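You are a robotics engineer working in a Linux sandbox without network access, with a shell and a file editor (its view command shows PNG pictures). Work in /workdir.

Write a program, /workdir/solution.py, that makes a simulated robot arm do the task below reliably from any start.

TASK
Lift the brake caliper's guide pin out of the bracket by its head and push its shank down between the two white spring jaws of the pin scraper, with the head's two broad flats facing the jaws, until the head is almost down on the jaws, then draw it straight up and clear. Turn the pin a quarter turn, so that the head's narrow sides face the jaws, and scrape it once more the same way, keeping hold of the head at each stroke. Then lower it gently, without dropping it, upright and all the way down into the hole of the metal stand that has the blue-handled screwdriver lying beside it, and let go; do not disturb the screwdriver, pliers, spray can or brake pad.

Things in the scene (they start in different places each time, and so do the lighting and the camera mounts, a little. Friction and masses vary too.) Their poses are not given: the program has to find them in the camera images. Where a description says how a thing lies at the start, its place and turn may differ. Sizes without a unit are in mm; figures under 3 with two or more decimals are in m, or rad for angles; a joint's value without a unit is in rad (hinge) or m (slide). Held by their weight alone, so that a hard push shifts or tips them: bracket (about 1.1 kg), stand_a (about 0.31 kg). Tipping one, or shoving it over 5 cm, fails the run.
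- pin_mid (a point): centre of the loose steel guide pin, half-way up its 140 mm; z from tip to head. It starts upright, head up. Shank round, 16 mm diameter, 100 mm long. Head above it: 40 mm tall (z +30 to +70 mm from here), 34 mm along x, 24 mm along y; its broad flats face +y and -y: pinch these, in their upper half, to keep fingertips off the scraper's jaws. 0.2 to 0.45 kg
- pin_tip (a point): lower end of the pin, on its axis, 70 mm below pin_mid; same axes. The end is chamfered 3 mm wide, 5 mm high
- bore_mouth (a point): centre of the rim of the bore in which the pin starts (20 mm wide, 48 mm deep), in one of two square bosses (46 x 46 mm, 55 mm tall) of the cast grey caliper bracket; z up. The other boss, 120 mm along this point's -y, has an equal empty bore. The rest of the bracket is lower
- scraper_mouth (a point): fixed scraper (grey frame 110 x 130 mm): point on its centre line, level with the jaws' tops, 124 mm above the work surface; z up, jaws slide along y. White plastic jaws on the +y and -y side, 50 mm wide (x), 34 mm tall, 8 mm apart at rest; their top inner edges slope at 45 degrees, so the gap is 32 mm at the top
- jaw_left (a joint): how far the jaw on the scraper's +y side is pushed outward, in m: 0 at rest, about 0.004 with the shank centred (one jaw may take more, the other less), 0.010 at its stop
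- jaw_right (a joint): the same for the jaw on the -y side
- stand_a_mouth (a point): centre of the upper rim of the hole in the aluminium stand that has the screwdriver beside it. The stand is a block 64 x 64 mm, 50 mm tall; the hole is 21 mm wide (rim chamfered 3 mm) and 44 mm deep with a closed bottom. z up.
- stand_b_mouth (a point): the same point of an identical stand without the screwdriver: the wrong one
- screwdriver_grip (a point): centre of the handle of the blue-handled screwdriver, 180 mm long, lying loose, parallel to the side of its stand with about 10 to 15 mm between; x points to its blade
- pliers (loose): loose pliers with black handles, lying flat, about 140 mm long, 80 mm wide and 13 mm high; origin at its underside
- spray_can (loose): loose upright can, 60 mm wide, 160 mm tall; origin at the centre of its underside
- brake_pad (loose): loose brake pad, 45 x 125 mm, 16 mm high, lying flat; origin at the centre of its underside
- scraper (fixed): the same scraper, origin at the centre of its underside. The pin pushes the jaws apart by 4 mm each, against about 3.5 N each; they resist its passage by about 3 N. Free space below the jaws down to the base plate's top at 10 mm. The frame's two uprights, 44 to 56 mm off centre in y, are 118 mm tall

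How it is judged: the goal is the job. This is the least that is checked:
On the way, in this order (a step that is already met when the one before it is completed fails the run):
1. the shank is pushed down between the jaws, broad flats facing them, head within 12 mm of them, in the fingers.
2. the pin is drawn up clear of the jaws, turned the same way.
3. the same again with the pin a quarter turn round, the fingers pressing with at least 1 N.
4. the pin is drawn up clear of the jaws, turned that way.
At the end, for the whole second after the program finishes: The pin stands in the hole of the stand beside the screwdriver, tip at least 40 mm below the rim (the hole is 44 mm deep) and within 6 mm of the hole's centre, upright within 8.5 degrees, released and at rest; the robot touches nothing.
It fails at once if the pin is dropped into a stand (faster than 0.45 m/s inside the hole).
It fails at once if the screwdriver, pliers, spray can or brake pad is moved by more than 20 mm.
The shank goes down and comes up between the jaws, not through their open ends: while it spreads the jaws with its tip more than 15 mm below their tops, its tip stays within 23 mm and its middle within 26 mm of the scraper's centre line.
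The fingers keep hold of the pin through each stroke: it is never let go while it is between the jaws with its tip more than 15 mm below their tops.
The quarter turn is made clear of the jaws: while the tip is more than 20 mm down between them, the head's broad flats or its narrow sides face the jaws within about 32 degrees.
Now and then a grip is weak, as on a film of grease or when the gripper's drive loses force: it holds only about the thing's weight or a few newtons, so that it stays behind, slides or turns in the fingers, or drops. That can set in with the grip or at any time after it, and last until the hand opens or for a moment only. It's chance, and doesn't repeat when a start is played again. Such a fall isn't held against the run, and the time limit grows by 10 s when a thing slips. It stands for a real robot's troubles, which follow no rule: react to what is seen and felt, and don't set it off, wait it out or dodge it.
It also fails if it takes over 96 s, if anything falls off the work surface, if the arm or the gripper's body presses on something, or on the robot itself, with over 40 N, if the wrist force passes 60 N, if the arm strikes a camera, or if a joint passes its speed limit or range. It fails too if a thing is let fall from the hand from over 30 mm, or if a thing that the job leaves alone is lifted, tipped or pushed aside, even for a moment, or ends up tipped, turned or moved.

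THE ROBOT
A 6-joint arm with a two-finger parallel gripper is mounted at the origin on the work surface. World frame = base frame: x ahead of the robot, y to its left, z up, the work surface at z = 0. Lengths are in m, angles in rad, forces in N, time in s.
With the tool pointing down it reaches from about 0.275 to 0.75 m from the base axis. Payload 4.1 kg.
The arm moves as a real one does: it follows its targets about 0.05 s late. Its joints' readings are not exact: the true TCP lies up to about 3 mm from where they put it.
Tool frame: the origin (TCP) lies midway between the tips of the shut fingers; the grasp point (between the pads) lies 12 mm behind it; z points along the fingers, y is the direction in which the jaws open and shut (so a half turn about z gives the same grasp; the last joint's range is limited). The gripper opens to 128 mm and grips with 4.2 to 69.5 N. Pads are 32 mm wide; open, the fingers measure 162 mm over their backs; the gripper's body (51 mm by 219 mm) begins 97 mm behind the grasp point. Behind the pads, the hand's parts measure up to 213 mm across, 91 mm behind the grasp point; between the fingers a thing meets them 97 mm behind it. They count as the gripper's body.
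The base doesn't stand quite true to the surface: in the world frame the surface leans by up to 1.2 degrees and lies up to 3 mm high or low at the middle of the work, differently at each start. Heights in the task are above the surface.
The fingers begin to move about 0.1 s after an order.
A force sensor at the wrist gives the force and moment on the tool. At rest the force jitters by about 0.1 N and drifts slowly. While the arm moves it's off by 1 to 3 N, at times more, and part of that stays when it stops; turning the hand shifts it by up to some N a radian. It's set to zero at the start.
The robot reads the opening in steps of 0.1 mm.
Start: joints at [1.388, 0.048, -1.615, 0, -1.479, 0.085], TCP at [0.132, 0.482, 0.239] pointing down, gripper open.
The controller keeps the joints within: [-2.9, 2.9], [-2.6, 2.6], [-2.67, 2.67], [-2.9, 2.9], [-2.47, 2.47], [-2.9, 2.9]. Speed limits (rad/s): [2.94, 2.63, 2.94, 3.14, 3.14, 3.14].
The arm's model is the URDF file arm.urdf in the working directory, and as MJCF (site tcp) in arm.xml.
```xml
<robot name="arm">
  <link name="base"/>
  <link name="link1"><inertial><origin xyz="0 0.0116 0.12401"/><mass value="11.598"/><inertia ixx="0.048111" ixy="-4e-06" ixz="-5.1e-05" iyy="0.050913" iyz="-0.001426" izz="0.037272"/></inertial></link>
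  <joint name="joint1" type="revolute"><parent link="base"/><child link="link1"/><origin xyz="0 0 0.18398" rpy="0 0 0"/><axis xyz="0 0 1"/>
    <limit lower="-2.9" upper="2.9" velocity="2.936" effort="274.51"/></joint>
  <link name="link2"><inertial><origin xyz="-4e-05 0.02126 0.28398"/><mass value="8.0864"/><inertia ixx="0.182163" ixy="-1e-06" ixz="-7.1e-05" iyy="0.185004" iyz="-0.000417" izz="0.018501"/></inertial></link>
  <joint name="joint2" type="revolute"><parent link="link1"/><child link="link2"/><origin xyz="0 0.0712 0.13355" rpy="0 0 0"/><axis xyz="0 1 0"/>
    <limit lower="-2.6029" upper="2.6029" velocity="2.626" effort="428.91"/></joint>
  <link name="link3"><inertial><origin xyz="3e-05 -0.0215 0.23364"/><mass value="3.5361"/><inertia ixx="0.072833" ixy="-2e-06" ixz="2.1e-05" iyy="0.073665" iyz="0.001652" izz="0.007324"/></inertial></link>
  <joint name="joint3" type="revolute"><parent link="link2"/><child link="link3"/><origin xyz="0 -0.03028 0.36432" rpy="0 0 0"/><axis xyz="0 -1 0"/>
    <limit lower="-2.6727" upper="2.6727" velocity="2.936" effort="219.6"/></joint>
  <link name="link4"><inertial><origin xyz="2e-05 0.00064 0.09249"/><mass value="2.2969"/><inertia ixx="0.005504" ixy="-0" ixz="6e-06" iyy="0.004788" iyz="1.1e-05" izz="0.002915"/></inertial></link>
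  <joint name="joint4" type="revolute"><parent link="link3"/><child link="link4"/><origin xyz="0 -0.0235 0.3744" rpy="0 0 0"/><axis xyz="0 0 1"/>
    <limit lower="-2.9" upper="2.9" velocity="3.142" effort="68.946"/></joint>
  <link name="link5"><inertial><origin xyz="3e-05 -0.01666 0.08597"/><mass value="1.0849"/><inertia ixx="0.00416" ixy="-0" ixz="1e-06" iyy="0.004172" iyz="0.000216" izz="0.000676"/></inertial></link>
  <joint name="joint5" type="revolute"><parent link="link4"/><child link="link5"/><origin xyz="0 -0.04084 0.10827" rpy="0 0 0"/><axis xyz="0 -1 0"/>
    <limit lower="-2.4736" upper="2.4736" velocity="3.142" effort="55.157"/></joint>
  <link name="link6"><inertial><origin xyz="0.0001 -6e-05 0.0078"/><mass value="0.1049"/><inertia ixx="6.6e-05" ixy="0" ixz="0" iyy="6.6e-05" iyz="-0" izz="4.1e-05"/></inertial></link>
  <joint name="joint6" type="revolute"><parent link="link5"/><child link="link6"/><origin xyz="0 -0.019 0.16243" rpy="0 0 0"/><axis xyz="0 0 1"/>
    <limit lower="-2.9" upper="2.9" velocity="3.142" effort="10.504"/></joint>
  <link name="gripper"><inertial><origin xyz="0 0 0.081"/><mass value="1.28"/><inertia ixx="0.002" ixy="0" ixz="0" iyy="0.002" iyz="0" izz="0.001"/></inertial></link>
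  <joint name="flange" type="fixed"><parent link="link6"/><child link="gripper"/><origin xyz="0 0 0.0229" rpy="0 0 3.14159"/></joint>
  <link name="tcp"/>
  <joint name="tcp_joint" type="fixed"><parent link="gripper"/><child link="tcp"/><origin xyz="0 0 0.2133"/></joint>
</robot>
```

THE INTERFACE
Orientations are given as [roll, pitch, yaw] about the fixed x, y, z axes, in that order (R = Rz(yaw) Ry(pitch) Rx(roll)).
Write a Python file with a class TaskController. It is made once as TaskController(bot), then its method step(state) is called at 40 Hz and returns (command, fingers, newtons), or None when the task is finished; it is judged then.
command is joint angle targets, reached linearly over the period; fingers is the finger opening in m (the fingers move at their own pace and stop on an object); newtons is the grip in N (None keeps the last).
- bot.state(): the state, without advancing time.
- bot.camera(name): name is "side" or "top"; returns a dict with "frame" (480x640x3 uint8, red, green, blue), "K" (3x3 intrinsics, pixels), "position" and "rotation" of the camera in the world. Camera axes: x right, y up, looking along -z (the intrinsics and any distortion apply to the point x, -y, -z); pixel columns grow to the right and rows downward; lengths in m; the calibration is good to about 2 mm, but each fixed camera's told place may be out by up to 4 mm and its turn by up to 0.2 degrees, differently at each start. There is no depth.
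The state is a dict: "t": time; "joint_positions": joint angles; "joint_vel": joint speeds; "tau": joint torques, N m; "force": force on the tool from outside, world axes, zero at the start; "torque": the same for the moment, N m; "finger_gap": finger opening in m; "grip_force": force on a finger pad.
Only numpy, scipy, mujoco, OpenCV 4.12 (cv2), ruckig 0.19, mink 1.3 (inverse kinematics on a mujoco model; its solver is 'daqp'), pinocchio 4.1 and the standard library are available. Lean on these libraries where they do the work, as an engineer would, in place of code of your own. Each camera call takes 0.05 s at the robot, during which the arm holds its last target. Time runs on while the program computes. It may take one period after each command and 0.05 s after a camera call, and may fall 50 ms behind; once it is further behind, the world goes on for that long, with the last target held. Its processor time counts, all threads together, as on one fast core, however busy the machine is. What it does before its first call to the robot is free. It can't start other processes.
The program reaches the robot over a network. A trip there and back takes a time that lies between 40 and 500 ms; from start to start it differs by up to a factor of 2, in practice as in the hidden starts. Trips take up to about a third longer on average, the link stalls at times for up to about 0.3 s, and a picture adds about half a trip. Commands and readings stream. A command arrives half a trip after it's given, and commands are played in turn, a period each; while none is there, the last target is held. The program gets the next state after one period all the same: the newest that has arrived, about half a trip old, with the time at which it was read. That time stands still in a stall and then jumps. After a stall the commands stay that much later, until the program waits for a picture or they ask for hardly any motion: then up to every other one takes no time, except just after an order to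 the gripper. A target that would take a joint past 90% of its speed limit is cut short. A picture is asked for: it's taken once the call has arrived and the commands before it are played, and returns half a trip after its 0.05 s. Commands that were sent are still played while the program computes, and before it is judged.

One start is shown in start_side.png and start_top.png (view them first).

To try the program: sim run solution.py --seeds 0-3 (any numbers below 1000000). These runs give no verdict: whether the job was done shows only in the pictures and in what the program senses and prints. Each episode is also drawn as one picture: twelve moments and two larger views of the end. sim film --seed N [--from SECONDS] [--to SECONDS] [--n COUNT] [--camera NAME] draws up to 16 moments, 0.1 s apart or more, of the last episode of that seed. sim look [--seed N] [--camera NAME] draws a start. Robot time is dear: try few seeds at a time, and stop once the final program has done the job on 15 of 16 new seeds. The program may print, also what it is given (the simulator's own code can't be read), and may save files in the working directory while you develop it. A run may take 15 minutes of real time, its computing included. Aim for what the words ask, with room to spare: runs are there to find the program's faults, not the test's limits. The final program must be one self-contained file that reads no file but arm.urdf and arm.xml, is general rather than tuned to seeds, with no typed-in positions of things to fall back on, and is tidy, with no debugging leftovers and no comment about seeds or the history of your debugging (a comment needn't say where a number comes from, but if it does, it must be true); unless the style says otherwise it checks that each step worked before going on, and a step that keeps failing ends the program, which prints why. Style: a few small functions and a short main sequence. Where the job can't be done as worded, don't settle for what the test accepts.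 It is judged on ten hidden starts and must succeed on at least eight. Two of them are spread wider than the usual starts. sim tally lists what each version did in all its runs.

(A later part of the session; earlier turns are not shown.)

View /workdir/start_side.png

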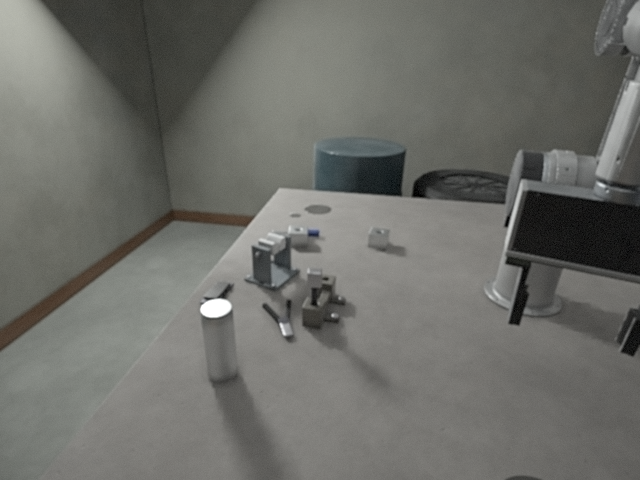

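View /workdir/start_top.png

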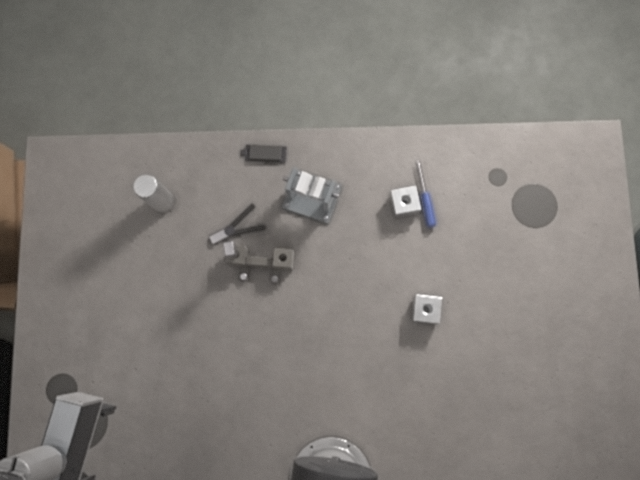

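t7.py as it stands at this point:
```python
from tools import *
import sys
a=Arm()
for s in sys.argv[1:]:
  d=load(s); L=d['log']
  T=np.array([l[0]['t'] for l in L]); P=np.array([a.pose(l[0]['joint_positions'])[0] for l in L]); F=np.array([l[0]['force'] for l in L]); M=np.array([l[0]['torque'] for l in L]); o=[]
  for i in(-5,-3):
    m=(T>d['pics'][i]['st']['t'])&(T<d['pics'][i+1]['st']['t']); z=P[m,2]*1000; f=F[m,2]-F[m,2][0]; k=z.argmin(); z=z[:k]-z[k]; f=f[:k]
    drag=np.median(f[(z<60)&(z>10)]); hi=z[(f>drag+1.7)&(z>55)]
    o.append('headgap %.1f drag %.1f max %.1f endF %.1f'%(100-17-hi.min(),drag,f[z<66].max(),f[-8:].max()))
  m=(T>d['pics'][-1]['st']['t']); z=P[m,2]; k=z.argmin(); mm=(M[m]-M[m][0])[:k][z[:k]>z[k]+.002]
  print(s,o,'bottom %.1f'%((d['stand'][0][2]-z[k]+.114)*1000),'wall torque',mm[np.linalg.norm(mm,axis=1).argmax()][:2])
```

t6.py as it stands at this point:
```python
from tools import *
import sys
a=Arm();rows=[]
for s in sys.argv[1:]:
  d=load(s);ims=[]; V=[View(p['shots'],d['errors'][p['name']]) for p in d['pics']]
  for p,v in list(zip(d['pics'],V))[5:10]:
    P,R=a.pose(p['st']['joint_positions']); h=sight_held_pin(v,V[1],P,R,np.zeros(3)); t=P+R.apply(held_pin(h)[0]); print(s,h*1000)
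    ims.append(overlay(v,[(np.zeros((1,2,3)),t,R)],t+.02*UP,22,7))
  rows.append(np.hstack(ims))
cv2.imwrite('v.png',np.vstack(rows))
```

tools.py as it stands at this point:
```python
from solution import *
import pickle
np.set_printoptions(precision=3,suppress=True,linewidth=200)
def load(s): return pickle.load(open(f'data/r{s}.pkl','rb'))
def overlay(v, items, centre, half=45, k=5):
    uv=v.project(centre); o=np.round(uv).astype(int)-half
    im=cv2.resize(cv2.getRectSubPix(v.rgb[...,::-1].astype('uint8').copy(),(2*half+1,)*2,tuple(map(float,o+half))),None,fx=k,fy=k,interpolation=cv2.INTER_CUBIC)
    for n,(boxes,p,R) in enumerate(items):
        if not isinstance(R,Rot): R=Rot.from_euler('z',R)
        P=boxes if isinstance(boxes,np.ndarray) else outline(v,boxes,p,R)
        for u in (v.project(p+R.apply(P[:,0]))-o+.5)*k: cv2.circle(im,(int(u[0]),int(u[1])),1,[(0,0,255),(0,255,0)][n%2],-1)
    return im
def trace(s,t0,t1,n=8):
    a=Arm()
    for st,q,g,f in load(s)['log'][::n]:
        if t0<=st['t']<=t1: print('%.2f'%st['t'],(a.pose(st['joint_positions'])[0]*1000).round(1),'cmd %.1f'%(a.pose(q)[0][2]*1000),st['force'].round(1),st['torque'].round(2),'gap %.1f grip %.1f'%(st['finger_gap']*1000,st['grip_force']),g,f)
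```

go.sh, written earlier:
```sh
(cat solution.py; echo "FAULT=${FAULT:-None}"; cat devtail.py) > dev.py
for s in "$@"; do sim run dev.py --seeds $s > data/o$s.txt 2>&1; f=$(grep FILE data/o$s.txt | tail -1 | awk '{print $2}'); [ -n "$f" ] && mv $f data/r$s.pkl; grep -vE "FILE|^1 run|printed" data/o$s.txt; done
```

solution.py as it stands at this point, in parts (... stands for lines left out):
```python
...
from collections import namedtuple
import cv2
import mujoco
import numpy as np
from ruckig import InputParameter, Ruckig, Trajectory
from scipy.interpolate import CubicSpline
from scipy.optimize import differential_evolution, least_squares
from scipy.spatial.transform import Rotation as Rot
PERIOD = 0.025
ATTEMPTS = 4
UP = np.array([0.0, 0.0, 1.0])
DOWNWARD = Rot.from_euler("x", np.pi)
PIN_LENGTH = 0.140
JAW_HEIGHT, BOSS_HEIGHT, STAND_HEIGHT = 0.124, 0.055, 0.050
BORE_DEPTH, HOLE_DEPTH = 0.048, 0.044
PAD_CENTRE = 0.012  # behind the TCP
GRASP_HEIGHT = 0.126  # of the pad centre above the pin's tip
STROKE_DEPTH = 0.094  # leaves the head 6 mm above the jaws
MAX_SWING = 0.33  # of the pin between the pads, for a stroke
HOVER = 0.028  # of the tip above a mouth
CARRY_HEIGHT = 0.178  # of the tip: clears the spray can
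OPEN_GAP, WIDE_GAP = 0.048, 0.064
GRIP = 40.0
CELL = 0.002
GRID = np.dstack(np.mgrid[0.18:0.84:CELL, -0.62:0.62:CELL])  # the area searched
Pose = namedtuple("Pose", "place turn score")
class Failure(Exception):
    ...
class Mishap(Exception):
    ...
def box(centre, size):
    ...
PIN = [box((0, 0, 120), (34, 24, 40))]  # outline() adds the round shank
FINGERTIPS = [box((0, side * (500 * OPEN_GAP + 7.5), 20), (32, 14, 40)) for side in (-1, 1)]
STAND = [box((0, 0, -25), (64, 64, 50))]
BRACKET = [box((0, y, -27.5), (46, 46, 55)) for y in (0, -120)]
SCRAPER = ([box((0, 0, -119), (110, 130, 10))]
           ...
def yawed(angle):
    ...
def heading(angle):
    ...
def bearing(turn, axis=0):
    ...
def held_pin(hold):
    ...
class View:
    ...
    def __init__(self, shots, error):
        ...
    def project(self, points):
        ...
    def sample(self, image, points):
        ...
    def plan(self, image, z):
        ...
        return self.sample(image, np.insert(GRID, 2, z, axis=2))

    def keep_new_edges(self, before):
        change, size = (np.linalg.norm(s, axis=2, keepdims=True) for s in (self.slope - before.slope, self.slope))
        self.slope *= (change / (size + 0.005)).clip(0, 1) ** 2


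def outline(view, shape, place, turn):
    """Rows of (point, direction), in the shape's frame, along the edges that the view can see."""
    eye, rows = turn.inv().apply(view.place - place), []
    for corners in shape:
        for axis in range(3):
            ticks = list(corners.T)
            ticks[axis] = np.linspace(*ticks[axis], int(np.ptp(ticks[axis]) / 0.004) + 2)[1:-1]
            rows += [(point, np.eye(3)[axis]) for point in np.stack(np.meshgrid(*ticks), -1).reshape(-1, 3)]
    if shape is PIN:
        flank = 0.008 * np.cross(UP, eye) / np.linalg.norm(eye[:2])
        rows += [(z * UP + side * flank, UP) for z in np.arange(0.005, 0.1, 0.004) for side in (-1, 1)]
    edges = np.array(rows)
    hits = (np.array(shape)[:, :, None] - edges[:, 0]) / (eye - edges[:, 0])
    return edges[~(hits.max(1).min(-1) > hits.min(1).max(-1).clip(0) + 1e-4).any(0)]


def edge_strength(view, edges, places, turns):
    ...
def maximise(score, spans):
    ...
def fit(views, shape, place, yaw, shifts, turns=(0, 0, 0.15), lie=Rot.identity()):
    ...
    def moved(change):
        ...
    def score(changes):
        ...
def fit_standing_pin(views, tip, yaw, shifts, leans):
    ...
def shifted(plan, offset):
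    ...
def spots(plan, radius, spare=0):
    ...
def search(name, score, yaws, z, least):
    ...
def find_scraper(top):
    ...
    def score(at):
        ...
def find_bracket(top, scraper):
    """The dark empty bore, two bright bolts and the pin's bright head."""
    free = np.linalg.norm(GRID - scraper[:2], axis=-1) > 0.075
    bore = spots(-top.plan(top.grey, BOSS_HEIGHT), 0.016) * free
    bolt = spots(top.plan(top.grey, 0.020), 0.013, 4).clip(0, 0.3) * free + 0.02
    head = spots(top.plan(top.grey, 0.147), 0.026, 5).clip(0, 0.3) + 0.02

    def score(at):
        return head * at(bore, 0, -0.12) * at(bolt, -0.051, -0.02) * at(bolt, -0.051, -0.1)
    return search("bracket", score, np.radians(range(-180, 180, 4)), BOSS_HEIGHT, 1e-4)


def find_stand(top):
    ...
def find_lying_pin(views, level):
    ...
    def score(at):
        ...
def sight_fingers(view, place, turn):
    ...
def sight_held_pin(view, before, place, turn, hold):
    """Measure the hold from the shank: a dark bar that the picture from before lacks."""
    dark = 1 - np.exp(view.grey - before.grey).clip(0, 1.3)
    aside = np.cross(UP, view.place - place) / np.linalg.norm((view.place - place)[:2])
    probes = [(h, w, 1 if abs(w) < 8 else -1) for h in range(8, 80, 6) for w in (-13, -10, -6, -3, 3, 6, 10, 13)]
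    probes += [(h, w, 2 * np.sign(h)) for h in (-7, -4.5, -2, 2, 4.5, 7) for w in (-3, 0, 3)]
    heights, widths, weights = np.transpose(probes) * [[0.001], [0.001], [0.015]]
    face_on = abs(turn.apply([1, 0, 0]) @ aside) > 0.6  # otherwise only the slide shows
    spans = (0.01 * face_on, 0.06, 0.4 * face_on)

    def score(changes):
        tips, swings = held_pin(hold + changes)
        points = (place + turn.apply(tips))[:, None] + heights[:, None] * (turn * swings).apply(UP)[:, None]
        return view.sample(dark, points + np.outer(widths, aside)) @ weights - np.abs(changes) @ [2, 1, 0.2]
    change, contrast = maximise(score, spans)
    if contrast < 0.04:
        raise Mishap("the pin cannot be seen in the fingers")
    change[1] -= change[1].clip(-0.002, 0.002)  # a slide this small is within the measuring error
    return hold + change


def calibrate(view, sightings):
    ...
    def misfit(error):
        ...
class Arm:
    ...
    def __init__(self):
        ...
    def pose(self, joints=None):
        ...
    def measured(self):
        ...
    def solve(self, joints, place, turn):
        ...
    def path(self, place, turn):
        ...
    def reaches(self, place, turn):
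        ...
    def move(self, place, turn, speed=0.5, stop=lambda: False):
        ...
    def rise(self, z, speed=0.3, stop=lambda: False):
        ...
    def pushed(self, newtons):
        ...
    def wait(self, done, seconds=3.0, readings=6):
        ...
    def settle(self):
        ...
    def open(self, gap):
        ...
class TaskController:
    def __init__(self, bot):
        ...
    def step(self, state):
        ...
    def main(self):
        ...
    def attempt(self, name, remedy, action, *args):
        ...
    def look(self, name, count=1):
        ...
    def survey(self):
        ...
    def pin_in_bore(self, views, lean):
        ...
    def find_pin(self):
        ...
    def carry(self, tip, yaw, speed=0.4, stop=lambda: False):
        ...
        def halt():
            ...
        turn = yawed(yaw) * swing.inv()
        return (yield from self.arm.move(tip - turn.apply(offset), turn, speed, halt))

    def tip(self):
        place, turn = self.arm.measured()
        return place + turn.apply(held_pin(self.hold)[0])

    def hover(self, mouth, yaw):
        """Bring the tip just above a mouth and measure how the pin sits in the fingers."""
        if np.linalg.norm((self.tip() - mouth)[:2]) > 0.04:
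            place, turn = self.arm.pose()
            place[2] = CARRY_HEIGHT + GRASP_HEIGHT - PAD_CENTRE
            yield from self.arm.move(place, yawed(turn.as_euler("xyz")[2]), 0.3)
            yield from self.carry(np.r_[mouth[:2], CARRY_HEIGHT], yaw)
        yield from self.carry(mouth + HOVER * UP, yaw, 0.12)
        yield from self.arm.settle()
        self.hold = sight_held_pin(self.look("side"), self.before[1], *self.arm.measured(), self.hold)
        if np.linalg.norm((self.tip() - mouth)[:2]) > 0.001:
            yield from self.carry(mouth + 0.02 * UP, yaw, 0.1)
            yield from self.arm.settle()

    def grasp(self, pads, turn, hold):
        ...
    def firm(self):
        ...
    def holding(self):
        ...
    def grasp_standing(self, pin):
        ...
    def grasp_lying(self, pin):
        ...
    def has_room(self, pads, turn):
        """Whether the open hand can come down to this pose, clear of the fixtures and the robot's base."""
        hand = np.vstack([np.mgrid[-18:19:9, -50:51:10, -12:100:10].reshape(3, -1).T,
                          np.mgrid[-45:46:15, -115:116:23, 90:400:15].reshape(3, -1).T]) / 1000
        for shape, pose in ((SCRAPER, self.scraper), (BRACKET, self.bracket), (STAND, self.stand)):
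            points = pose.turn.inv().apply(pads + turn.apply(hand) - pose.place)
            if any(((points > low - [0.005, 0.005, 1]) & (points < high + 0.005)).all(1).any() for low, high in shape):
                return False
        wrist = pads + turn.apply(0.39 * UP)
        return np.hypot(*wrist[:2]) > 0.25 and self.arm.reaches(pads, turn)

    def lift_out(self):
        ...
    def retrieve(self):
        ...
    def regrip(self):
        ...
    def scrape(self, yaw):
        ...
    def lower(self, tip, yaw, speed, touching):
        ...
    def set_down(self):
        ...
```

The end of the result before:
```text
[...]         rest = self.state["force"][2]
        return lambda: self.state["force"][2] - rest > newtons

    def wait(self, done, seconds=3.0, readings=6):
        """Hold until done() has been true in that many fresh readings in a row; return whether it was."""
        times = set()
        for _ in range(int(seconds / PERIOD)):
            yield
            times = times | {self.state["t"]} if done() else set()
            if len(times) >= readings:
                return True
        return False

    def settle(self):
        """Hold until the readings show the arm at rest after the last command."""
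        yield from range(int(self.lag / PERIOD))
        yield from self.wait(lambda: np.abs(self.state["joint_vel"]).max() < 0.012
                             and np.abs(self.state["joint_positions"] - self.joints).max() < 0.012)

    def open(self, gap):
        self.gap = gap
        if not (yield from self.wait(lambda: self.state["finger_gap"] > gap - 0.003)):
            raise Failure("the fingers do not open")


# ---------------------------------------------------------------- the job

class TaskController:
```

```bash
cd /workdir; python3 - <<'E'
s=open('solution.py').read()
def rep(a,b):
    global s
    assert a in s,a
    s=s.replace(a,b)
rep('''    hits = (np.array(shape)[:, :, None] - edges[:, 0]) / (eye - edges[:, 0])
    return edges[~(hits.max(1).min(-1) > hits.min(1).max(-1).clip(0) + 1e-4).any(0)]
''','''    return edges[~hidden(edges[:, 0], shape, eye)]
''')
rep('''def outline(''','''def hidden(points, shape, eye):
    """Whether the line from each point to the eye passes through one of the shape's boxes."""
    hits = (np.array(shape)[:, :, None] - points) / (eye - points)
    return (hits.max(1).min(-1) > hits.min(1).max(-1).clip(0) + 1e-4).any(0)


def outline(''')
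rep('''    def hover(''','''    def in_sight(self, tip):
        """The place, raised as needed for the side camera to see a tip there over the scraper."""
        mouth, turn, _ = self.scraper
        eye = turn.inv().apply(self.before[1].place - mouth)
        while hidden(turn.inv().apply(tip - 0.014 * UP - mouth), SCRAPER, eye).any():
            tip = tip + 0.004 * UP
        return tip

    def hover(''')
rep("self.carry(mouth + HOVER * UP,","self.carry(self.in_sight(mouth + HOVER * UP),")
rep("np.linalg.norm((self.tip() - mouth)[:2]) > 0.001:","(np.abs(self.tip() - mouth - HOVER * UP) > [0.001, 0.001, 0.005]).any():")
rep("dark = 1 - np.exp(view.grey - before.grey).clip(0, 1.3)","new = np.abs(1 - np.exp(view.grey - before.grey).clip(0, 1.6))")
rep("view.sample(dark,","view.sample(new,"); rep("a dark bar that","a narrow bar that")
rep('''        return np.hypot(*wrist[:2]) > 0.25 and self.arm.reaches(pads, turn)''','''        above = np.r_[pads[:2], CARRY_HEIGHT + 0.03]
        return np.hypot(*wrist[:2]) > 0.25 and self.arm.reaches(pads, turn) and self.arm.reaches(above, turn)''')
rep("top.grey, 0.147)","top.grey, BOSS_HEIGHT - BORE_DEPTH + PIN_LENGTH)")
open('solution.py','w').write(s)
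E
python3 - <<'E'
from solution import *
a=Arm(); a.joints=np.array([1.388,.048,-1.615,0,-1.479,.085])
print([(r,a.reaches(np.array([r,0,.292]),yawed(0))) for r in(.26,.74,.75,.76,.77)])
E
bash go.sh 11 111 164 147; python3 t7.py 11 111 164 147; python3 t6.py 11 111 164 147 >/dev/null; sim tally | tail -2
```

View /workdir/v.png

```text
[(0.26, True), (0.74, True), (0.75, True), (0.76, True), (0.77, False)]
seed 11: ran (52.28 s, 1.23 s of it while the program computed)
  peaks (forces smoothed over 0.04 s; joint_speed as a share of its limit): {'wrist_N': 13.28, 'joint_speed': 0.52}
    [ 0.617 -0.038  0.118  0.014  1.011] [ 0.428 -0.412  0.044  0.109  1.222] [ 0.45   0.417  0.046 -0.008  0.758] [ 0.449  0.418 -0.002 -0.293  1.184]
    hold 20.2 [-0.   0.  -1.7]
    hold 26.0 [-0.1  0.  -2.2]
    hold 28.3 [-0.1  0.  -2.2]
    hold 34.1 [-0.1  0.  -2.2]
    hold 40.3 [-1.1  0.   0.4]
    Done: the pin is scraped and in its stand
seed 11 drawn, picture: /workdir/pics/film_52_11.png
seed 111: ran (57.64 s, 1.12 s of it while the program computed)
  peaks (forces smoothed over 0.04 s; joint_speed as a share of its limit): {'wrist_N': 11.5, 'joint_speed': 0.52}
    [ 0.569 -0.129  0.114  0.19   1.18 ] [ 0.565 -0.29   0.043  0.198  1.048] [0.492 0.219 0.051 0.132 1.194] [0.492 0.224 0.005 0.445 1.154]
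    hold 21.0 [-2.8  0.   9.8]
    hold 26.5 [-2.7 -0.  10.2]
    hold 28.8 [-2.7 -0.  10.2]
    hold 34.8 [-2.7 -1.  10.2]
    hold 40.7 [-2.7 -1.1 10.2]
    hold 47.0 [-2.6 -1.1 23.3]
    Done: the pin is scraped and in its stand
seed 111 drawn, picture: /workdir/pics/film_53_111.png
seed 164: ran (53.81 s, 1.05 s of it while the program computed)
  peaks (forces smoothed over 0.04 s; joint_speed as a share of its limit): {'wrist_N': 14.46, 'joint_speed': 0.52}
    [ 0.437 -0.058  0.119  0.284  1.065] [ 0.427 -0.202  0.05   0.119  1.327] [ 0.558  0.414  0.052 -0.244  0.893] [ 0.559  0.417  0.003 -0.534  1.054]
    hold 21.8 [-0.  -2.1 14.6]
    hold 27.3 [ 0.1 -2.1 11. ]
    hold 29.7 [ 0.1 -3.4 11. ]
    hold 35.6 [ 0.1 -3.4 11. ]
    hold 41.6 [-0.6 -3.4 13.3]
    Done: the pin is scraped and in its stand
seed 164 drawn, picture: /workdir/pics/film_54_164.png
seed 147: ran (71.94 s, 1.52 s of it while the program computed)
  peaks (forces smoothed over 0.04 s; joint_speed as a share of its limit): {'wrist_N': 40.04, 'joint_speed': 0.52}
    [ 0.45  -0.067  0.12  -0.302  1.051] [ 0.499 -0.381  0.046  0.171  1.254] [ 0.637  0.31   0.054 -0.163  0.84 ] [0.638 0.31  0.005 0.048 1.012]
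    13.8 s, lifting the pin: the grip gave way during the lift
    found 17.6 [0.6393 0.3083 0.0059] [-0.0226 -0.0078  0.9997] 0.1527645355034284 1.024471289335585
    hold 31.8 [-0.   1.4 51.4]
    hold 39.0 [-4.2 -8.3 -7.8]
    39.0 s, the first stroke: the pin was pushed up in the fingers
    hold 45.0 [-14.2   0.6  31.3]
    hold 49.9 [-14.1   8.1  27.9]
    hold 55.5 [-14.1   8.1  18.2]
    hold 60.1 [-14.1   8.1  18.7]
    hold 66.7 [-14.1  16.8  25.7]
    Stopped: the pin does not go into the stand's hole
seed 147 drawn, picture: /workdir/pics/film_55_147.png
11 ['headgap 4.8 drag 2.0 max 3.2 endF 2.1', 'headgap 4.9 drag 1.9 max 2.7 endF 2.1'] bottom 42.1 wall torque [-0.026  0.021]
version 18, dev.py: 4 runs, on seeds 11,111,147,164; peak wrist force 40 N, highest fall 0 mm, largest shift of a thing to be left alone 0 mm
The program as it stands hasn't run.
numpy/_core/fromnumeric.py:3860: RuntimeWarning: Mean of empty slice.
  return _methods._mean(a, axis=axis, dtype=dtype,
numpy/_core/_methods.py:144: RuntimeWarning: invalid value encountered in scalar divide
  ret = ret.dtype.type(ret / rcount)
Traceback (most recent call last):
  File "/workdir/t7.py", line 10, in <module>
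    o.append('headgap %.1f drag %.1f max %.1f endF %.1f'%(100-17-hi.min(),drag,f[z<66].max(),f[-8:].max()))
                                                                 ~~~~~~^^
ValueError: zero-size array to reduction operation minimum which has no identity
Traceback (most recent call last):
  File "/workdir/t6.py", line 7, in <module>
    P,R=a.pose(p['st']['joint_positions']); h=sight_held_pin(v,V[1],P,R,np.zeros(3)); t=P+R.apply(held_pin(h)[0]); print(s,h*1000)
                                              ~~~~~~~~~~~~~~^^^^^^^^^^^^^^^^^^^^^^^^
  File "/workdir/solution.py", line 281, in sight_held_pin
    raise Mishap("the pin cannot be seen in the fingers")
solution.Mishap: the pin cannot be seen in the fingers
```

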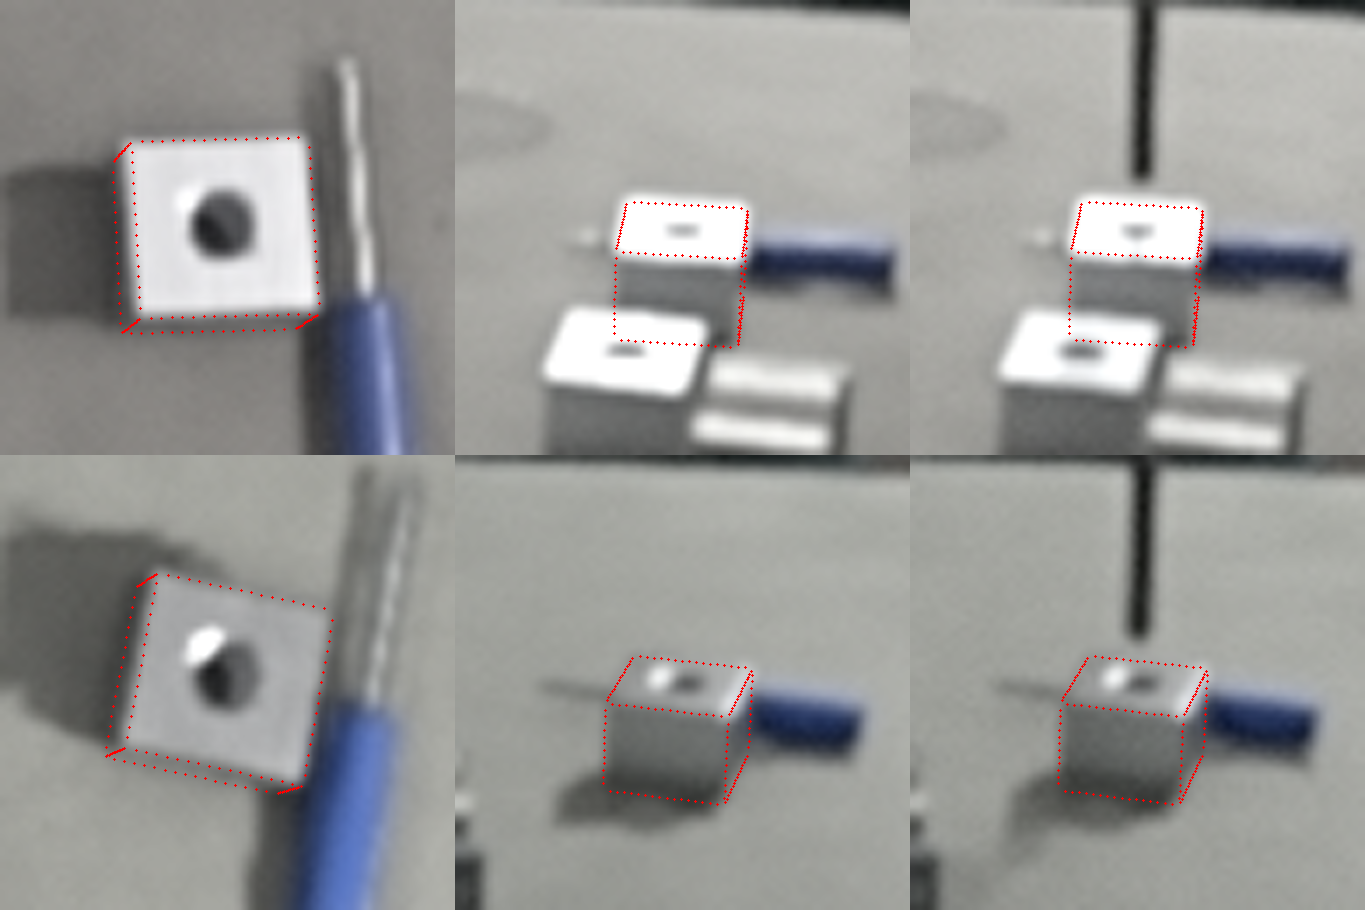

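```bash
cd /workdir; python3 - <<'E'
from tools import *
a=Arm();rows=[]
for s,idx in((147,range(7,13)),(111,range(5,11))):
  d=load(s); V=[View(p['shots'],d['errors'][p['name']]) for p in d['pics']]; r=[];r2=[]
  for i in idx:
    P,R=a.pose(d['pics'][i]['st']['joint_positions']); t=P-.114*UP; v=V[i]
    r.append(overlay(v,[(np.zeros((1,2,3)),t,R)],t+.02*UP,26,6))
    v.rgb=np.dstack([(np.exp(v.grey-V[1].grey)*128).clip(0,255)]*3); r2.append(overlay(v,[],t+.02*UP,26,6))
  rows+=[np.hstack(r),np.hstack(r2)]
cv2.imwrite('v.png',np.vstack(rows))
trace(111,42,46.5,6)
E
```

View /workdir/v.png

```text
42.08 [ 569.3 -131.6  291.9] cmd 291.9 [-0.3 -0.3 -3.1] [ 0.01  0.   -0.02] gap 23.8 grip 39.9 0.0 40.0
42.23 [ 568.7 -133.2  291.2] cmd 291.8 [ 0.3  0.6 -3.7] [ 0.06  0.02 -0.  ] gap 23.8 grip 39.9 0.0 40.0
42.38 [ 569.9 -142.9  291.6] cmd 291.7 [ 0.4 -0.9 -1.6] [0.08 0.   0.  ] gap 23.8 grip 39.9 0.0 40.0
42.53 [ 571.8 -161.   291.5] cmd 291.5 [-1.4  0.1 -3.4] [ 0.06 -0.03 -0.01] gap 23.8 grip 39.9 0.0 40.0
42.67 [ 573.2 -182.9  291. ] cmd 291.4 [-0.7 -0.2 -1.3] [-0.01 -0.02  0.  ] gap 23.8 grip 39.9 0.0 40.0
42.83 [ 573.5 -207.9  290.6] cmd 291.2 [-1.7 -0.4 -2.5] [ 0.01 -0.    0.01] gap 23.8 grip 39.9 0.0 40.0
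42.94 [ 573.1 -225.   290.5] cmd 291.1 [-0.4 -0.9 -1. ] [-0.02 -0.02  0.01] gap 23.8 grip 39.9 0.0 40.0
43.12 [ 571.6 -253.7  290.4] cmd 291.0 [-1.3 -0.1 -3.1] [0.   0.   0.01] gap 23.8 grip 39.9 0.0 40.0
43.28 [ 569.5 -275.9  290. ] cmd 291.0 [ 0.6 -1.1 -2.1] [-0.08  0.02  0.02] gap 23.8 grip 39.9 0.0 40.0
43.43 [ 567.9 -288.   289.6] cmd 291.0 [-1.3 -1.8 -2. ] [-0.09  0.02  0.02] gap 23.8 grip 39.9 0.0 40.0
43.55 [ 567.4 -291.1  289.5] cmd 289.9 [-0.4 -1.3 -2.9] [-0.06  0.02  0.01] gap 23.8 grip 39.9 0.0 40.0
43.73 [ 567.7 -290.6  290.3] cmd 284.5 [-0.2 -0.6 -2.4] [0.   0.   0.01] gap 23.8 grip 39.9 0.0 40.0
43.88 [ 568.2 -290.4  289.8] cmd 273.7 [-0.7 -1.2 -2.7] [0.02 0.01 0.01] gap 23.8 grip 39.9 0.0 40.0
44.03 [ 568.4 -290.4  282.3] cmd 257.9 [-0.4 -0.2 -2.6] [0.01 0.01 0.  ] gap 23.8 grip 39.9 0.0 40.0
44.18 [ 568.  -290.3  269.1] cmd 240.0 [-0.5 -0.1 -2.4] [ 0.01  0.01 -0.01] gap 23.8 grip 39.9 0.0 40.0
44.33 [ 567.7 -290.2  253. ] cmd 222.5 [-0.7 -0.9 -3.6] [ 0.01  0.01 -0.01] gap 23.8 grip 39.9 0.0 40.0
44.48 [ 567.6 -290.1  234.2] cmd 208.5 [-0.2 -0.9 -2.2] [0.01 0.01 0.  ] gap 23.8 grip 39.9 0.0 40.0
44.63 [ 567.8 -290.2  217.7] cmd 199.9 [ 0.2 -0.7 -2.7] [-0.01  0.02  0.  ] gap 23.8 grip 39.9 0.0 40.0
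44.78 [ 567.7 -290.2  204.5] cmd 196.5 [-0.3 -0.3 -3.3] [-0.    0.01  0.  ] gap 23.8 grip 39.9 0.0 40.0
44.93 [ 567.9 -290.3  197.7] cmd 196.2 [ 0.4 -0.2 -3.2] [ 0.01  0.01 -0.01] gap 23.8 grip 39.9 0.0 40.0
45.07 [ 568.2 -290.4  196.3] cmd 196.2 [-0.3 -0.8 -2.7] [-0.    0.02  0.01] gap 23.8 grip 39.9 0.0 40.0
45.22 [ 568.3 -290.4  196.3] cmd 196.2 [-0.3 -0.6 -2.8] [ 0.01  0.02 -0.01] gap 23.8 grip 39.9 0.0 40.0
45.67 [ 568.2 -290.4  196.2] cmd 196.0 [-0.2 -0.6 -2.9] [ 0.   -0.01  0.01] gap 23.8 grip 39.9 0.0 40.0
45.82 [ 568.1 -290.4  196.1] cmd 193.6 [-0.2 -0.7 -2.9] [ 0.03  0.01 -0.01] gap 23.8 grip 39.9 0.0 40.0
45.98 [ 568.3 -290.5  195.6] cmd 187.7 [-0.2 -0.7 -2.6] [0.01 0.   0.01] gap 23.8 grip 39.9 0.0 40.0
46.11 [ 568.4 -290.4  192.8] cmd 181.0 [-0.5 -0.7 -2.5] [0.01 0.04 0.  ] gap 23.8 grip 39.9 0.0 40.0
46.27 [ 568.2 -290.1  185.4] cmd 177.0 [-0.7 -1.1 -2.7] [0.01 0.02 0.01] gap 23.8 grip 39.9 0.0 40.0
46.38 [ 567.5 -290.   180.2] cmd 176.2 [-0.5 -0.5 -3.3] [ 0.01  0.04 -0.01] gap 23.8 grip 39.9 0.0 40.0
```

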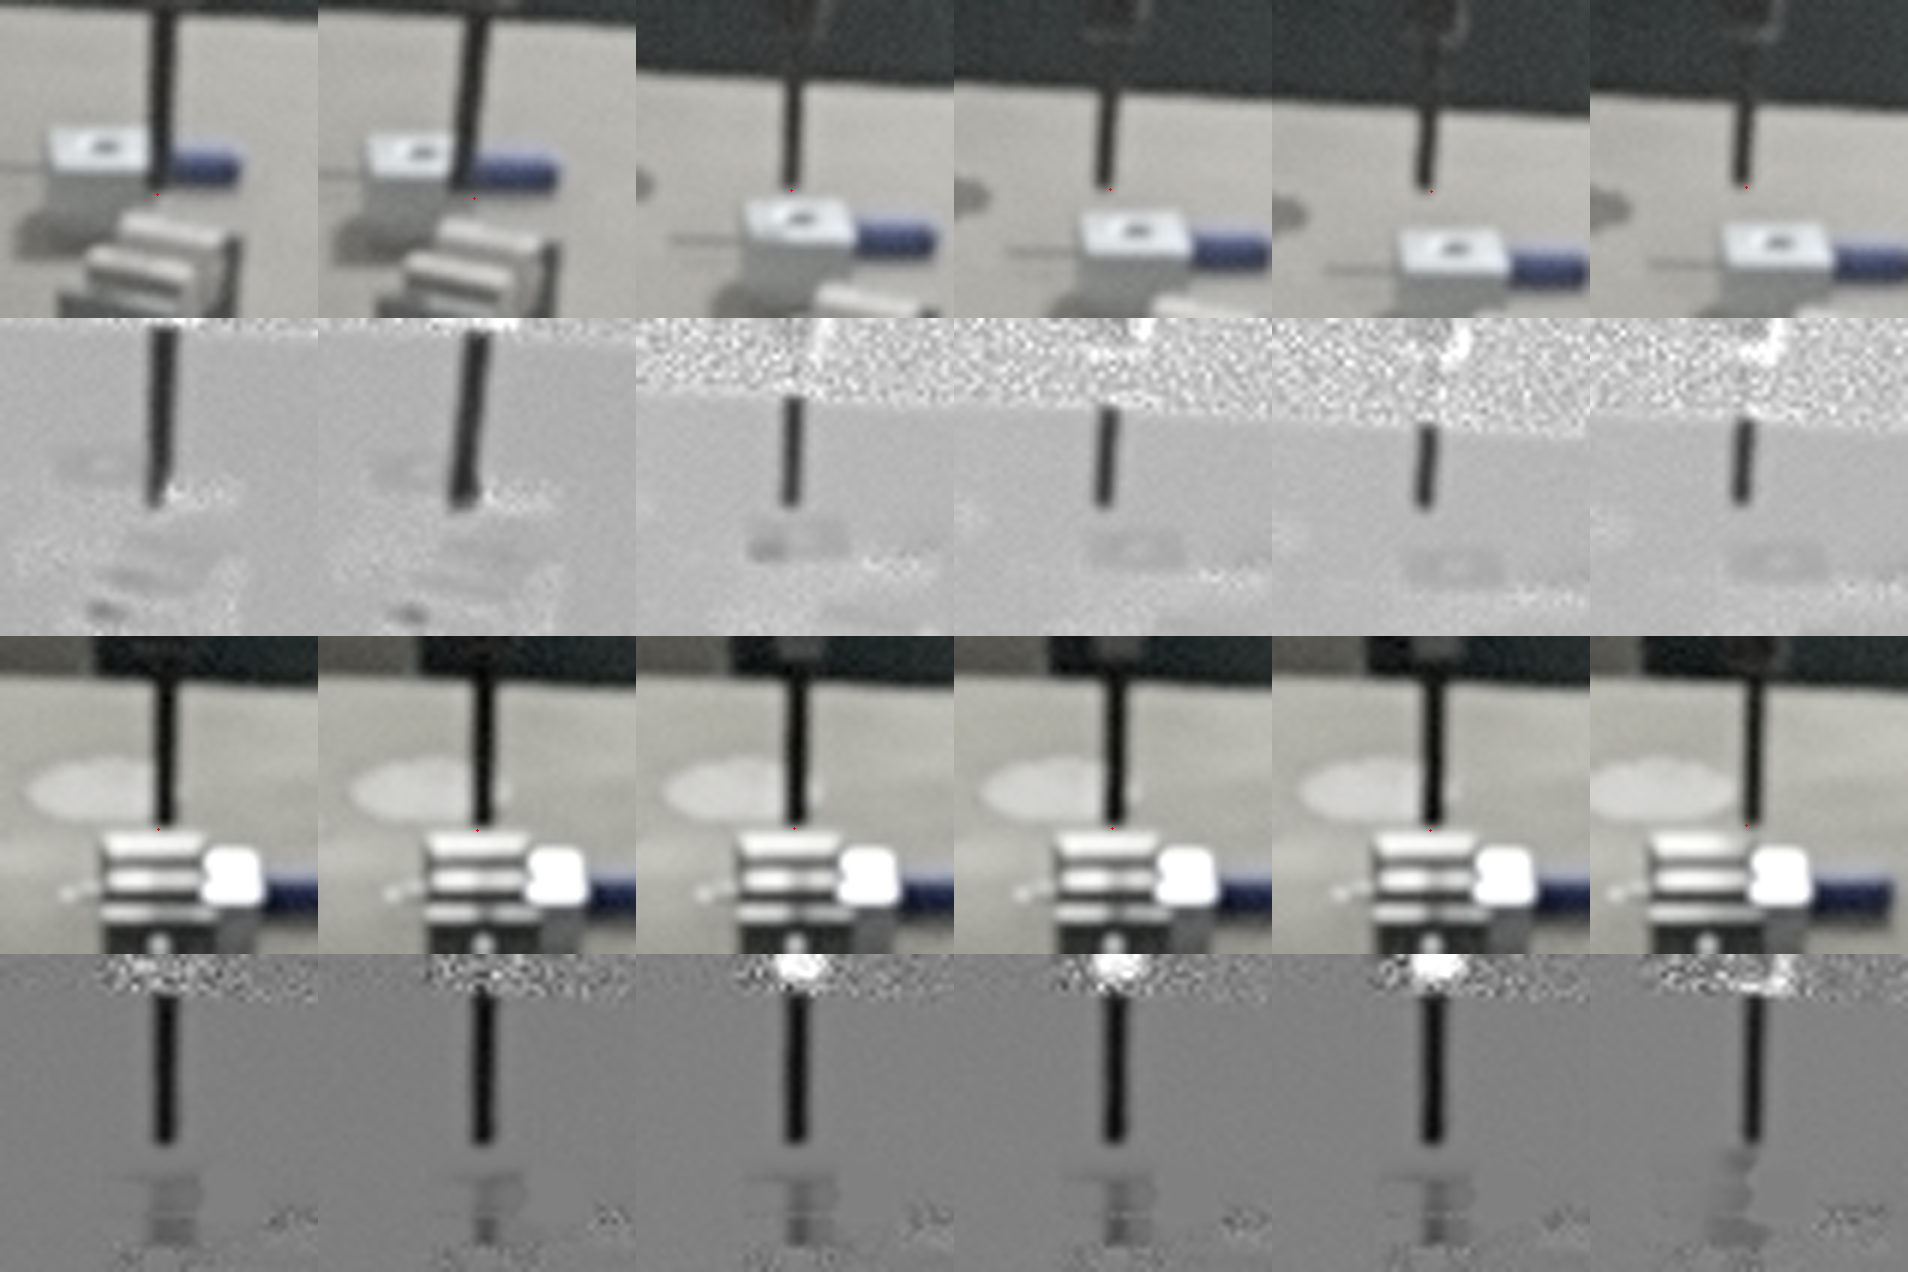

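```bash
cd /workdir; python3 - <<'E'
s=open('solution.py').read()
def rep(a,b):
    global s
    assert a in s,a
    s=s.replace(a,b)
rep('''    new = np.abs(1 - np.exp(view.grey - before.grey).clip(0, 1.6))
''','''    gain = np.exp(view.grey - before.grey)
    lighting = np.median(cv2.getRectSubPix(gain, (31, 31), view.project(place + turn.apply(held_pin(hold)[0]))))
    dark = 1 - (gain / lighting).clip(0, 1.1)
''')
rep("view.sample(new,","view.sample(dark,"); rep("a narrow bar that","a dark bar that")
open('solution.py','w').write(s)
E
python3 - <<'E'
from tools import *
import solution
a=Arm(); m0=solution.maximise; C=[]
def mm(*x):
    r=m0(*x); C.append(r[1]); return r
solution.maximise=mm
for s in (147,111,164,11,15,16,17,18,19,20,21,22,23):
  d=load(s); V=[View(p['shots'],d['errors'][p['name']]) for p in d['pics']]; o=[]
  for i in range(7 if s==147 else 5,len(V)):
    h=sight_held_pin(V[i],V[1],*a.pose(d['pics'][i]['st']['joint_positions']),np.zeros(3)); o.append('(%.1f %.1f|%.2f)'%(held_pin(h)[0][0]*1000,h[1]*1000,C[-1]))
  print(s,*o)
trace(111,29.5,33,6)
trace(147,46,49,8)
E
```

```text
147 (3.0 -1.5|0.37) (1.2 -0.1|0.44) (1.9 0.0|0.35) (0.9 0.0|0.33) (1.1 0.0|0.29) (1.1 0.0|0.29) (1.3 0.0|0.28)
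111 (-4.1 0.0|0.51) (-4.1 -0.0|0.52) (0.0 0.0|0.52) (0.0 0.0|0.51) (0.0 0.0|0.52) (-5.4 0.0|0.41)
164 (-1.4 -2.2|0.48) (-1.1 -2.4|0.49) (0.0 -2.9|0.48) (0.0 -3.0|0.47) (-2.4 -2.8|0.43)
11 (-0.1 0.0|0.40) (-0.0 0.0|0.41) (0.0 0.0|0.41) (0.0 0.0|0.41) (-1.1 0.0|0.29)
15 (-1.6 0.0|0.56) (-1.0 0.0|0.54) (0.0 0.0|0.54) (0.0 -0.0|0.53) (-3.4 -1.3|0.40)
16 (-0.0 0.0|0.51) (0.2 0.0|0.51) (0.0 0.0|0.51) (0.0 0.0|0.52) (-0.5 0.0|0.43)
17 (-0.2 -2.7|0.51) (-0.7 0.0|0.50) (0.0 -1.8|0.43) (0.0 -2.4|0.43) (-1.1 -0.2|0.44)
18 (1.1 0.0|0.53) (0.5 0.0|0.52) (0.0 0.0|0.50) (0.0 -0.6|0.49) (-0.0 0.0|0.43)
19 (1.2 -0.2|0.48) (0.9 -0.3|0.48) (0.0 -0.3|0.43) (0.0 -0.9|0.41) (0.1 0.0|0.43)
20 (-0.0 0.0|0.50) (0.4 -0.9|0.49) (0.0 0.0|0.49) (0.0 0.0|0.49) (-0.5 -0.0|0.42)
21 (-5.1 -0.4|0.55) (-4.2 -0.5|0.52) (0.0 0.0|0.53) (0.0 0.0|0.53) (-6.4 0.0|0.44)
22 (1.8 0.0|0.42) (1.1 0.0|0.42) (0.0 -0.4|0.42) (0.0 0.0|0.42) (-0.0 -0.1|0.37)
23 (1.1 -0.8|0.52) (-0.0 -0.6|0.52) (0.0 -0.3|0.48) (0.0 -0.1|0.49) (-1.2 -1.3|0.45)
29.58 [ 569.2 -131.6  255.6] cmd 250.2 [-0.4 -0.3 -2.5] [0.02 0.01 0.  ] gap 23.8 grip 39.8 0.0 40.0
29.73 [ 569.5 -131.7  253.2] cmd 244.2 [-0.2  0.2 -2.1] [ 0.01 -0.01 -0.01] gap 23.8 grip 39.8 0.0 40.0
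29.88 [ 568.7 -131.5  248.8] cmd 236.9 [-1.  -0.4 -2.3] [0.01 0.05 0.02] gap 23.8 grip 39.8 0.0 40.0
30.03 [ 569.5 -131.6  243.2] cmd 229.4 [-0.2 -0.8 -2.8] [ 0.02 -0.02  0.  ] gap 23.8 grip 39.8 0.0 40.0
30.18 [ 568.9 -131.5  235.1] cmd 221.9 [-0.5 -0.6 -2.9] [0.02 0.   0.  ] gap 23.8 grip 39.8 0.0 40.0
30.33 [ 568.9 -131.4  227.8] cmd 214.4 [-1.7  2.6  3.3] [1.17 0.2  0.01] gap 23.8 grip 39.8 0.0 40.0
30.48 [ 569.3 -131.1  220.9] cmd 206.9 [-1.3  4.6 -1.3] [1.69 0.25 0.01] gap 23.8 grip 39.8 0.0 40.0
30.63 [ 568.9 -131.   212.4] cmd 199.4 [-1.4  3.9 -0.6] [ 1.31  0.22 -0.  ] gap 23.8 grip 39.9 0.0 40.0
30.78 [ 569.1 -131.1  205.1] cmd 191.9 [-1.3  3.2 -0.9] [ 1.31  0.25 -0.  ] gap 23.8 grip 39.9 0.0 40.0
30.93 [ 569.3 -131.1  197.8] cmd 184.4 [-0.3  3.7 -1. ] [1.31 0.22 0.01] gap 23.8 grip 39.9 0.0 40.0
31.06 [ 569.3 -131.1  191.6] cmd 176.9 [-1.6  3.6 -1.1] [1.28 0.21 0.01] gap 23.8 grip 39.9 0.0 40.0
31.20 [ 569.2 -131.2  184.5] cmd 169.4 [-0.2  3.9 -0.5] [ 1.36  0.23 -0.  ] gap 23.8 grip 39.9 0.0 40.0
31.38 [ 569.2 -131.2  175.7] cmd 161.9 [-1.6  4.  -1. ] [1.46 0.23 0.01] gap 23.8 grip 39.9 0.0 40.0
31.52 [ 569.1 -131.4  168.2] cmd 154.4 [-1.8  4.5 -0.7] [ 1.55  0.26 -0.  ] gap 23.8 grip 39.9 0.0 40.0
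31.67 [ 569.2 -131.3  161.1] cmd 147.0 [-1.7  4.6 -1.7] [ 1.47  0.25 -0.  ] gap 23.8 grip 39.9 0.0 40.0
31.83 [ 569.2 -131.4  152.8] cmd 140.5 [-0.8  4.9 -1.4] [ 1.44  0.24 -0.  ] gap 23.8 grip 39.9 0.0 40.0
31.97 [ 569.1 -131.4  146.2] cmd 136.1 [-1.2  4.5 -1.4] [1.37 0.22 0.  ] gap 23.8 grip 39.9 0.0 40.0
32.11 [ 569.  -131.5  139.9] cmd 134.0 [-1.6  3.9 -1.6] [1.28 0.2  0.01] gap 23.8 grip 39.9 0.0 40.0
32.28 [ 569.  -131.6  135.3] cmd 133.6 [-1.9  4.   3.6] [ 1.08  0.31 -0.01] gap 23.8 grip 39.9 0.0 40.0
32.41 [ 569.3 -132.1  134.7] cmd 133.6 [-3.7  3.8  7.3] [ 0.98  0.7  -0.06] gap 23.8 grip 39.9 0.0 40.0
32.58 [ 569.5 -132.1  134.6] cmd 133.6 [-3.8  4.   7. ] [ 0.94  0.71 -0.06] gap 23.8 grip 39.9 0.0 40.0
32.73 [ 569.5 -132.2  134.7] cmd 133.8 [-3.9  3.8  7. ] [ 0.95  0.72 -0.05] gap 23.8 grip 39.9 0.0 40.0
32.87 [ 569.5 -132.2  134.6] cmd 136.7 [-3.9  3.9  6.9] [ 0.95  0.71 -0.04] gap 23.8 grip 39.9 0.0 40.0
46.09 [ 514. -381.  173.] cmd 170.0 [-0.4 -0.3 -3.5] [-0.02  0.06  0.01] gap 23.8 grip 39.9 0.0 40.0
46.30 [ 513.9 -381.   170.4] cmd 167.6 [-0.2 -0.5 -3.4] [-0.01  0.06 -0.01] gap 23.8 grip 39.9 0.0 40.0
46.49 [ 514.  -380.9  168.1] cmd 165.2 [-0.2 -0.6 -3.5] [-0.01  0.07 -0.02] gap 23.8 grip 39.9 0.0 40.0
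46.68 [ 513.9 -380.9  165.8] cmd 162.8 [-0.2  0.2 -3.2] [-0.01  0.06  0.  ] gap 23.8 grip 39.9 0.0 40.0
46.87 [ 513.9 -380.9  163.6] cmd 160.4 [-0.1 -1.1 -3.6] [-0.02  0.06 -0.03] gap 23.8 grip 39.9 0.0 40.0
47.05 [ 514.  -380.9  161.4] cmd 158.0 [-0.2 -0.9 -3.4] [-0.    0.05 -0.02] gap 23.8 grip 39.9 0.0 40.0
47.29 [ 514.1 -381.   160.7] cmd 157.1 [-2.2  1.5 12.8] [0.72 0.69 0.01] gap 23.8 grip 40.0 0.0 40.0
47.50 [ 514.5 -381.3  160.4] cmd 157.1 [-5.6  4.8 34. ] [1.77 1.58 0.05] gap 23.8 grip 40.1 0.0 40.0
47.69 [ 514.4 -381.3  160.4] cmd 157.8 [-5.6  4.7 31.4] [1.74 1.58 0.06] gap 23.8 grip 40.1 0.0 40.0
47.88 [ 514.5 -381.3  160.5] cmd 164.8 [-5.6  4.7 30.6] [1.71 1.58 0.05] gap 23.8 grip 40.1 0.0 40.0
48.08 [ 514.  -380.4  161. ] cmd 177.5 [ 0.3 -0.9 -4.3] [-0.04  0.03 -0.  ] gap 23.8 grip 39.9 0.0 40.0
48.29 [ 513.4 -377.9  171.7] cmd 186.9 [-0.3 -0.  -3.1] [-0.    0.09 -0.  ] gap 23.8 grip 39.9 0.0 40.0
48.49 [ 514.9 -376.8  186.5] cmd 188.7 [-0.1 -0.7 -2.8] [ 0.01  0.06 -0.01] gap 23.8 grip 39.9 0.0 40.0
48.69 [ 514.4 -375.9  189.4] cmd 188.7 [-0.1 -0.2 -3.9] [ 0.    0.08 -0.01] gap 23.8 grip 39.9 0.0 40.0
48.86 [ 514.3 -375.8  189.1] cmd 188.7 [ 0.3 -0.3 -4.2] [-0.01  0.07 -0.  ] gap 23.8 grip 39.9 0.0 40.0
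```

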